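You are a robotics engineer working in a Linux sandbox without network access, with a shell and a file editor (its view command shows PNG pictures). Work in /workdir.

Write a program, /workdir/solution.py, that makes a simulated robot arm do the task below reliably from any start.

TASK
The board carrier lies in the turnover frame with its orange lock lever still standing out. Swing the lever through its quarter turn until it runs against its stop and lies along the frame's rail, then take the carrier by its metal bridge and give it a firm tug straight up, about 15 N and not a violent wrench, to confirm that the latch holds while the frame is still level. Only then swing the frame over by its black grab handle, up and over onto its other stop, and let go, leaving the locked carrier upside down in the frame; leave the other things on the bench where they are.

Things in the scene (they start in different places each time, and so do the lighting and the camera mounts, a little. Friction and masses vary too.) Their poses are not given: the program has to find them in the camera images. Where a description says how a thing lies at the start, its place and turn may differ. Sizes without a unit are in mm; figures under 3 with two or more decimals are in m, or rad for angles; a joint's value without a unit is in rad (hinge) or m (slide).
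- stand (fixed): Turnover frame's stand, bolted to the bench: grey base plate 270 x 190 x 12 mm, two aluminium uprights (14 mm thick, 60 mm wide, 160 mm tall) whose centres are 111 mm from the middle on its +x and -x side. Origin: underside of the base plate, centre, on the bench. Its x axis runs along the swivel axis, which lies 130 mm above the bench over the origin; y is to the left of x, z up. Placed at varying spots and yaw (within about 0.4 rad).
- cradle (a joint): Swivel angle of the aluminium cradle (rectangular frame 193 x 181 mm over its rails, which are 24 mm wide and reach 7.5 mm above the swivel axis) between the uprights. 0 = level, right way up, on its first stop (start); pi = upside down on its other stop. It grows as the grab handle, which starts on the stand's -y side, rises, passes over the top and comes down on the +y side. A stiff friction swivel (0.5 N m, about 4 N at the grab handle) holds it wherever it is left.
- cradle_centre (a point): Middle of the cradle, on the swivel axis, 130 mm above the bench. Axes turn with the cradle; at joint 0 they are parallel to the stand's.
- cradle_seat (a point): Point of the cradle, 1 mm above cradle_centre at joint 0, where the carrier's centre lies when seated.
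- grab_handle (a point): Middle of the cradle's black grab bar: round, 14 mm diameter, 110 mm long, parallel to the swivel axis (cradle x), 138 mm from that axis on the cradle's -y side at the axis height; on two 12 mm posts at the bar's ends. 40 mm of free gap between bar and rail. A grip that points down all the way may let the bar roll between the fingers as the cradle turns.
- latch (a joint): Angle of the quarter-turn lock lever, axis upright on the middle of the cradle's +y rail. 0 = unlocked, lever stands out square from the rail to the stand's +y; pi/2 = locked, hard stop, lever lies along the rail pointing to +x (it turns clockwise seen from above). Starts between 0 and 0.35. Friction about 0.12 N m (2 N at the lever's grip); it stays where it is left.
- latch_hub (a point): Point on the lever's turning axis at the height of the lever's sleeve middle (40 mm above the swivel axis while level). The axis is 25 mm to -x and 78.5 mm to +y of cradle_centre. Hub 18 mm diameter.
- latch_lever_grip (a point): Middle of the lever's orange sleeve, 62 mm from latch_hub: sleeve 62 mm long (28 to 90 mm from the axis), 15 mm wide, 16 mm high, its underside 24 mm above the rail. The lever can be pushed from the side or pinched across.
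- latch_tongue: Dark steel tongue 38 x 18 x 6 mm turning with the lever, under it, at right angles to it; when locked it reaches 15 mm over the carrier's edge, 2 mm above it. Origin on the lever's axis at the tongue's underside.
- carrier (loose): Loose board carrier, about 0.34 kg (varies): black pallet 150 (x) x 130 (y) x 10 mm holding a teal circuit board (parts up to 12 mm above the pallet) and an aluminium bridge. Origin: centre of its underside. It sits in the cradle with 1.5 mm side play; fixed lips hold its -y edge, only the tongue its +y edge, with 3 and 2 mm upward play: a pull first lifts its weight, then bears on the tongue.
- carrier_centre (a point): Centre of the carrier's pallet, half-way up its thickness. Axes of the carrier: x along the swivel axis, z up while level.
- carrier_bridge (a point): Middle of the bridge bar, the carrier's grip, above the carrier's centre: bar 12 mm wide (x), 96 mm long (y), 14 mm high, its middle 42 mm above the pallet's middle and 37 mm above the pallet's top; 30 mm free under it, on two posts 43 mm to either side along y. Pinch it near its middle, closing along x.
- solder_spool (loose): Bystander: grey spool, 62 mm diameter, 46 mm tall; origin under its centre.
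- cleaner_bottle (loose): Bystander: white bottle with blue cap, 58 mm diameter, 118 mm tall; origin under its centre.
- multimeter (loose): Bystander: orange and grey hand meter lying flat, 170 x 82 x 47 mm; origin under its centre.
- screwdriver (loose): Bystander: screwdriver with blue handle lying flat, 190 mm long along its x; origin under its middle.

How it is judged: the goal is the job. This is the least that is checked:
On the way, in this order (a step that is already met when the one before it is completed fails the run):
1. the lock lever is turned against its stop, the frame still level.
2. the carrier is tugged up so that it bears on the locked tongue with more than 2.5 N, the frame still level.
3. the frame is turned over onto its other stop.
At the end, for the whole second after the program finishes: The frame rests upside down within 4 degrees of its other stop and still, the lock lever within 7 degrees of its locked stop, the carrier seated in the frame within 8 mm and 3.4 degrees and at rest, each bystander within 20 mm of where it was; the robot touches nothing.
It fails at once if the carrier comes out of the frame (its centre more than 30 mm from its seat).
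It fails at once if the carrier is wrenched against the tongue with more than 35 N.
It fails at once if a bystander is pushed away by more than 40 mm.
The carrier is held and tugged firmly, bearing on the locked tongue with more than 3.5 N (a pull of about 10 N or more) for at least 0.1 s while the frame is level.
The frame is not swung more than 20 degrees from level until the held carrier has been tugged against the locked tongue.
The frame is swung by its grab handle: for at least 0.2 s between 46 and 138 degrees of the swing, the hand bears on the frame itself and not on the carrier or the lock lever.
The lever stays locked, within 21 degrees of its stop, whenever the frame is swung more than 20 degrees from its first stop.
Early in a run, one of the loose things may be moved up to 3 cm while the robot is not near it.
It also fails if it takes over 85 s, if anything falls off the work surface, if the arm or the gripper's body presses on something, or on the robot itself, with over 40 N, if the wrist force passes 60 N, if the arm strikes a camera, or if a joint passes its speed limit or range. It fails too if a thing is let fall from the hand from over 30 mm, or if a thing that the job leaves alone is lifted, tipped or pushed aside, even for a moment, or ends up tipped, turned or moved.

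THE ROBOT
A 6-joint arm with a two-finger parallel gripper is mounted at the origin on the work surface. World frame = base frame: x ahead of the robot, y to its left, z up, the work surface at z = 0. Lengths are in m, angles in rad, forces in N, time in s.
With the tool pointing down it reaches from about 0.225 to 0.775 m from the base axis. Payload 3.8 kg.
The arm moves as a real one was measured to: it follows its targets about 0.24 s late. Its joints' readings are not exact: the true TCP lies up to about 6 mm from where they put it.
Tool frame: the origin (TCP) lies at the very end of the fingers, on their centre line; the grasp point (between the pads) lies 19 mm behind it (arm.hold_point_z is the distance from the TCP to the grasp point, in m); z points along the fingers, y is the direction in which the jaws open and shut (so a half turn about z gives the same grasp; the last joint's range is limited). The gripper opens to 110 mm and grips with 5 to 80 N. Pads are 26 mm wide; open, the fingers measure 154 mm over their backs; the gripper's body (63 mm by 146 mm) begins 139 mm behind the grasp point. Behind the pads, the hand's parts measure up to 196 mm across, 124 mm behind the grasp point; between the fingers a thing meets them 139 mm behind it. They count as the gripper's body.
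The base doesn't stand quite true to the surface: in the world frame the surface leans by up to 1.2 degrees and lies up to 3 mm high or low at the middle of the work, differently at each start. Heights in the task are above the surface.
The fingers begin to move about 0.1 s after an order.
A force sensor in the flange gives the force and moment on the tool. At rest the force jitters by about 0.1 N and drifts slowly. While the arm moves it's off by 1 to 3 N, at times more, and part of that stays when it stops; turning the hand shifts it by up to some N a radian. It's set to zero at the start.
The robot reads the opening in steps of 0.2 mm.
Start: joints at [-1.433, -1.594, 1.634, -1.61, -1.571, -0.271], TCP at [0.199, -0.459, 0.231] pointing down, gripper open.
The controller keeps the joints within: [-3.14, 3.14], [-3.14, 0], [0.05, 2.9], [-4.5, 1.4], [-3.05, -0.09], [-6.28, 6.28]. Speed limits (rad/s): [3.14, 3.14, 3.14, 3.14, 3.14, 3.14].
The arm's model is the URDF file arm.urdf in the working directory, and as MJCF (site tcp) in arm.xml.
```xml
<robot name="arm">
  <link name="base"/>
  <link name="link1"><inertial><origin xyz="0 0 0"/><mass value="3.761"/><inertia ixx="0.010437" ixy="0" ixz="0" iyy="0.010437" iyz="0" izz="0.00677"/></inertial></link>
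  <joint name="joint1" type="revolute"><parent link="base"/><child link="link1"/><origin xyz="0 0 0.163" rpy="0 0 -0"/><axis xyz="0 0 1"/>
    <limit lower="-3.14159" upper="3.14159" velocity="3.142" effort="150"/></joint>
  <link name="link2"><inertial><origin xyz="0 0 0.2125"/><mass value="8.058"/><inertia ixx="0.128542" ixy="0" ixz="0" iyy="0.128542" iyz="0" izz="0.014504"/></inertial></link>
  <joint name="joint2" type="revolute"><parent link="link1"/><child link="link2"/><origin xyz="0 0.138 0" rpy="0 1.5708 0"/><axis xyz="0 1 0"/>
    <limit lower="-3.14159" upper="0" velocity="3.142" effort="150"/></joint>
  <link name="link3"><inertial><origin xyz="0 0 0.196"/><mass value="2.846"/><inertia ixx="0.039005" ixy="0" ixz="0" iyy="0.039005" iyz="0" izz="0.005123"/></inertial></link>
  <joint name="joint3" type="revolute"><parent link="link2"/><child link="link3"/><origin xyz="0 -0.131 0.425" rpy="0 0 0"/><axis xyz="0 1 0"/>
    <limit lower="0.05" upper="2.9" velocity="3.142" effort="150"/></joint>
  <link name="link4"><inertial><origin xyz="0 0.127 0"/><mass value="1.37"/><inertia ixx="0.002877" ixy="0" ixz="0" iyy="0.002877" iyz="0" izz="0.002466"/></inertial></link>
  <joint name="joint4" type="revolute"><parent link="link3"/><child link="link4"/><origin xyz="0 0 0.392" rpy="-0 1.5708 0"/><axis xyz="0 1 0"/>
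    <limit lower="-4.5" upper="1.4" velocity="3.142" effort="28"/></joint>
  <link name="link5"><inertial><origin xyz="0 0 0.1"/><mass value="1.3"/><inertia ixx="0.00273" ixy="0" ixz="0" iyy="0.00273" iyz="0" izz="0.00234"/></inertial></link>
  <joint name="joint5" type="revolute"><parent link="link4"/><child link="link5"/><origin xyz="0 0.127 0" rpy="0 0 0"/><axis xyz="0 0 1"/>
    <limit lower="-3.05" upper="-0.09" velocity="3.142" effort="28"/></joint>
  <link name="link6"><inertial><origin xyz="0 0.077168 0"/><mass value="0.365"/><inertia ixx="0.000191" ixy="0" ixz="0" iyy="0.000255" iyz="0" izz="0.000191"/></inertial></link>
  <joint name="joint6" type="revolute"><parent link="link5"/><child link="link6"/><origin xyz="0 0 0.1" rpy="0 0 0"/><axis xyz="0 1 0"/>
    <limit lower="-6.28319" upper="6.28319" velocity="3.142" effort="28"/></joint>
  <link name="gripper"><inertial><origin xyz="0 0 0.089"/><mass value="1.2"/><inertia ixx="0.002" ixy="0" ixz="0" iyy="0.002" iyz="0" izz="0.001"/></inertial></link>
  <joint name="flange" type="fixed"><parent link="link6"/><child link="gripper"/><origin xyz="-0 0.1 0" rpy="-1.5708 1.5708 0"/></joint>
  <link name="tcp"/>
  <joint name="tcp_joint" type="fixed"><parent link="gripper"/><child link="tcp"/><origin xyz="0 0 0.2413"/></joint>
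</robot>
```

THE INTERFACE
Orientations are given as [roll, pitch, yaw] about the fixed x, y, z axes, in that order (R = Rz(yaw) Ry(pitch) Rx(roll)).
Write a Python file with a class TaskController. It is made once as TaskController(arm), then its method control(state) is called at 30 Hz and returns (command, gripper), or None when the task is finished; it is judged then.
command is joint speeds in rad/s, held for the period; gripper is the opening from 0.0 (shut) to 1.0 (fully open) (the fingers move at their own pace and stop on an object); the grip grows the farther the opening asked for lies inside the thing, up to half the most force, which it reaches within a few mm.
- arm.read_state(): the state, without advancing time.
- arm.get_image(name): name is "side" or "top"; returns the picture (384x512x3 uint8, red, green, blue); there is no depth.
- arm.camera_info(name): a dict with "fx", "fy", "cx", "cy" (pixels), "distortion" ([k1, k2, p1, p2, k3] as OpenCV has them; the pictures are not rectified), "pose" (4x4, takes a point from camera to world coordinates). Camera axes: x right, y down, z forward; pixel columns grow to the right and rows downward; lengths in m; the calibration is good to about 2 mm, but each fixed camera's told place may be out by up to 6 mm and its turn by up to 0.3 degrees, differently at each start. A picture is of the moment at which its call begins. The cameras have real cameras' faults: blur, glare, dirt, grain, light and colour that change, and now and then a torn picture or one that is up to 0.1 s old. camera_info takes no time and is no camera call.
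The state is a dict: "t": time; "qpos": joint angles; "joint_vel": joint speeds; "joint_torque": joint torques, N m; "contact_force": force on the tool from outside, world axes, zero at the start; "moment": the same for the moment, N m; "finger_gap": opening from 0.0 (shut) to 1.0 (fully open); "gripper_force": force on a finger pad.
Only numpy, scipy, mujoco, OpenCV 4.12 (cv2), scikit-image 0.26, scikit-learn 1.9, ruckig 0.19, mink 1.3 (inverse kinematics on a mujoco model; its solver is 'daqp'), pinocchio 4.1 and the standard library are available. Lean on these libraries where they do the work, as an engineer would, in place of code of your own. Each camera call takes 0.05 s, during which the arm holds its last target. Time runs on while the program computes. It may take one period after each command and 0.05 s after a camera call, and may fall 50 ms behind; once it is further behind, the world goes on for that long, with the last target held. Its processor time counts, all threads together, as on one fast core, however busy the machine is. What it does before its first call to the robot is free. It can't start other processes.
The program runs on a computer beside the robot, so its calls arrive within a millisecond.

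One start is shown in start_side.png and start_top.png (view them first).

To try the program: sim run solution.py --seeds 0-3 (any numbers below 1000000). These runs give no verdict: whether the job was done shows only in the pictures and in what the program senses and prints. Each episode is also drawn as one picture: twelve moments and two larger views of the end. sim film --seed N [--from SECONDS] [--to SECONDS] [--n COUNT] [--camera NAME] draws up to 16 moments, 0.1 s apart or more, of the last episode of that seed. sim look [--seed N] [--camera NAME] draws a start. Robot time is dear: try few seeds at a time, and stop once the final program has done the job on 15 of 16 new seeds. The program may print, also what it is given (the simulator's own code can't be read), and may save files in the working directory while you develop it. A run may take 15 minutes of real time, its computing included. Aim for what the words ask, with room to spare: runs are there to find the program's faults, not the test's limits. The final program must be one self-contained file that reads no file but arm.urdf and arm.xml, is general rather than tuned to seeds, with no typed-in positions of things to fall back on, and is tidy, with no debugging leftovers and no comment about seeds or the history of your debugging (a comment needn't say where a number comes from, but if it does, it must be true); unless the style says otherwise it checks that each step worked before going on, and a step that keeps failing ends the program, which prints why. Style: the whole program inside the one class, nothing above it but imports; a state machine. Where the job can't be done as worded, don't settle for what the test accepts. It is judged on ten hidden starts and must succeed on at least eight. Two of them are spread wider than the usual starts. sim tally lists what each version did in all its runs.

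View /workdir/start_side.png

View /workdir/start_top.png

```bash
cd /workdir; ls -la; cat arm.xml; sim --help; sim run --help; sim look --help; sim film --help; nproc
```

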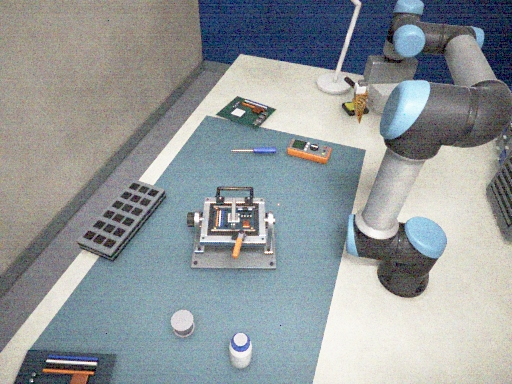

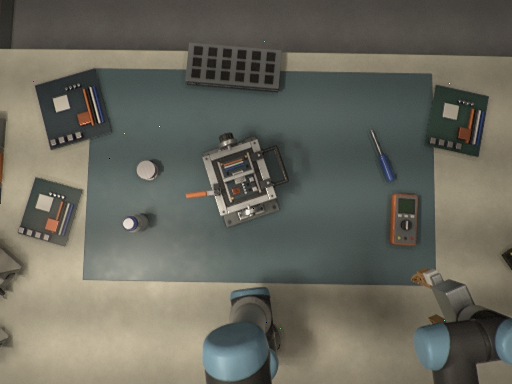

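```text
total 664
drwxr-xr-x  3 agent agent   4096 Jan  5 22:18 .
drwxr-xr-x 23 root  root    4096 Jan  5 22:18 ..
-rw-r--r--  1 agent agent   2853 Jan  1  1970 arm.urdf
-rw-r--r--  1 agent agent   1907 Jan  1  1970 arm.xml
drwxr-xr-x  2 agent agent   4096 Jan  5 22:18 pics
-rw-r--r--  1 agent agent 408761 Jan  1  1970 start_side.png
-rw-r--r--  1 agent agent 247442 Jan  1  1970 start_top.png
<mujoco model="arm">
  <compiler angle="radian" eulerseq="XYZ"/>
  <worldbody>
    <body name="link1" pos="0 0 0.163" euler="0 0 -0">
      <joint name="joint1" axis="0 0 1" range="-3.14159 3.14159" armature="2.93"/>
      <inertial pos="0 0 0" mass="3.761" fullinertia="0.010437 0.010437 0.00677 0 0 0"/>
      <body name="link2" pos="0 0.138 0" euler="0 1.5708 0">
        <joint name="joint2" axis="0 1 0" range="-3.14159 0" armature="2.94"/>
        <inertial pos="0 0 0.2125" mass="8.058" fullinertia="0.128542 0.128542 0.014504 0 0 0"/>
        <body name="link3" pos="0 -0.131 0.425" euler="0 0 0">
          <joint name="joint3" axis="0 1 0" range="0.05 2.9" armature="2.6"/>
          <inertial pos="0 0 0.196" mass="2.846" fullinertia="0.039005 0.039005 0.005123 0 0 0"/>
          <body name="link4" pos="0 0 0.392" euler="-0 1.5708 0">
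            <joint name="joint4" axis="0 1 0" range="-4.5 1.4" armature="0.307"/>
            <inertial pos="0 0.127 0" mass="1.37" fullinertia="0.002877 0.002877 0.002466 0 0 0"/>
            <body name="link5" pos="0 0.127 0" euler="0 0 0">
              <joint name="joint5" axis="0 0 1" range="-3.05 -0.09" armature="0.302"/>
              <inertial pos="0 0 0.1" mass="1.3" fullinertia="0.00273 0.00273 0.00234 0 0 0"/>
              <body name="link6" pos="0 0 0.1" euler="0 0 0">
                <joint name="joint6" axis="0 1 0" range="-6.28319 6.28319" armature="0.292"/>
                <inertial pos="0 0.077168 0" mass="0.365" fullinertia="0.000191 0.000255 0.000191 0 0 0"/>
                <body name="gripper" pos="-0 0.1 0" euler="-1.5708 1.5708 0">
                  <inertial pos="0 0 0.089" mass="1.2" diaginertia="0.002 0.002 0.001"/>
                  <site name="tcp" pos="0 0 0.2413"/>
                </body>
              </body>
            </body>
          </body>
        </body>
      </body>
    </body>
  </worldbody>
</mujoco>usage: sim [-h] {run,look,film,tally} ...

positional arguments:
  {run,look,film,tally}

options:
  -h, --help            show this help message and exit
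usage: sim run [-h] [--seeds SEEDS] [--film] program

positional arguments:
  program

options:
  -h, --help     show this help message and exit
  --seeds SEEDS
  --film
usage: sim look [-h] [--seed SEED] [--camera CAMERA]

options:
  -h, --help       show this help message and exit
  --seed SEED
  --camera CAMERA
usage: sim film [-h] [--seed SEED] [--from START] [--to STOP] [--n N]
                [--camera CAMERA]

options:
  -h, --help       show this help message and exit
  --seed SEED
  --from START
  --to STOP
  --n N
  --camera CAMERA
4
```

```bash
cd /workdir; mkdir -p dev data; cat > dev/grab.py <<'E'
import numpy as np, pickle, time, os
class TaskController:
    def __init__(s, arm):
        s.arm=arm
    def control(s, st):
        a=s.arm
        d={n:dict(info=a.camera_info(n), ims=[a.get_image(n) for _ in range(7)]) for n in ('top','side')}
        print(st, a.hold_point_z, [x for x in dir(a) if x[0]!='_'])
        for n in d: print(d[n]['info'])
        f='data/g_%.5f.pkl'%np.array(d['top']['info']['pose'])[0,3]
        print(f)
        pickle.dump(d,open(f,'wb'))
        return None
E
time sim run dev/grab.py --seeds 0-1; ls data pics; sim look --seed 2
```

```text
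seed 0: ran (2.0 s)
  peaks (forces smoothed over 0.04 s; joint_speed as a share of its limit): {'wrist_N': 0.03, 'joint_speed': 0.0}
  printed:
    {'t': 0.0, 'qpos': array([-1.433316, -1.594308,  1.633836, -1.610292, -1.5708  , -0.271344]), 'joint_vel': array([ 8.99115930e-04, -4.62598958e-04, -1.91245702e-03, -5.96318488e-04,
           -1.68548161e-03, -1.66006134e-05]), 'joint_torque': array([-1.54422480e-01, -2.24946710e+01, -2.45929465e+01, -2.89989567e+00,
           -1.24622686e-02,  2.26091587e-02]), 'contact_force': array([0., 0., 0.]), 'moment': array([-3.45594302e-05, -4.86262224e-04,  2.94145076e-04]), 'gripper_force': 0.0, 'finger_gap': 0.9995294117647058} 0.0189 ['Unreachable', 'camera_info', 'get_image', 'hold_point_z', 'read_state']
    {'fx': 368.848, 'fy': 368.73066666666665, 'cx': 257.58, 'cy': 191.2493333333333, 'distortion': array([ 7.630e-03, -4.988e-02, -9.000e-05, -4.700e-04,  3.309e-02]), 'pose': array([[-0.0073429 , -0.99419167,  0.10737318,  0.39409034],
           [-0.99993181,  0.00827515,  0.00823937, -0.02408593],
           [-0.00908005, -0.10730535, -0.99418465,  1.25913764],
           [ 0.        ,  0.        ,  0.        ,  1.        ]])}
    {'fx': 377.36, 'fy': 377.36, 'cx': 244.45999999999998, 'cy': 210.61999999999998, 'distortion': array([-0.0166,  0.    ,  0.    ,  0.    ,  0.    ]), 'pose': array([[-0.94457819, -0.24814442,  0.21493345,  0.25957632],
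           [-0.32810052,  0.6915444 , -0.64351876,  0.75673358],
           [ 0.01104957, -0.67837356, -0.73463407,  1.00034043],
           [ 0.        ,  0.        ,  0.        ,  1.        ]])}
    data/g_0.39409.pkl
seed 1: ran (2.0 s)
  peaks (forces smoothed over 0.04 s; joint_speed as a share of its limit): {'wrist_N': 0.02, 'joint_speed': 0.0}
  printed:
    {'t': 0.0, 'qpos': array([-1.433292, -1.594284,  1.6338  , -1.610316, -1.570788, -0.271284]), 'joint_vel': array([-0.00026862,  0.00038979, -0.0011785 ,  0.00047175,  0.00214943,
            0.00121369]), 'joint_torque': array([  0.43134982, -22.99040933, -24.52888512,  -2.86509691,
             0.09658307,   0.05269756]), 'contact_force': array([0., 0., 0.]), 'moment': array([0.00563606, 0.00375715, 0.00212373]), 'gripper_force': 0.0, 'finger_gap': 0.9995294117647058} 0.0189 ['Unreachable', 'camera_info', 'get_image', 'hold_point_z', 'read_state']
    {'fx': 368.848, 'fy': 368.73066666666665, 'cx': 257.58, 'cy': 191.2493333333333, 'distortion': array([ 7.630e-03, -4.988e-02, -9.000e-05, -4.700e-04,  3.309e-02]), 'pose': array([[-2.01028278e-02, -9.94725304e-01,  1.00585517e-01,
             3.97332712e-01],
           [-9.99796614e-01,  2.01633065e-02, -4.15446953e-04,
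             1.90601535e-03],
           [-1.61488101e-03, -1.00573411e-01, -9.94928330e-01,
             1.27954255e+00],
           [ 0.00000000e+00,  0.00000000e+00,  0.00000000e+00,
             1.00000000e+00]])}
    {'fx': 377.36, 'fy': 377.36, 'cx': 244.45999999999998, 'cy': 210.61999999999998, 'distortion': array([-0.0166,  0.    ,  0.    ,  0.    ,  0.    ]), 'pose': array([[-0.95553631, -0.21776787,  0.19881528,  0.27544637],
           [-0.29486709,  0.70122503, -0.64910466,  0.78325189],
           [ 0.00193989, -0.67886715, -0.73425856,  1.00649956],
           [ 0.        ,  0.        ,  0.        ,  1.        ]])}
    data/g_0.39733.pkl
2 run
data:
g_0.39409.pkl
g_0.39733.pkl

pics:
picture: /workdir/pics/look_1.png

real	0m6.460s
user	0m0.031s
sys	0m0.004s
```

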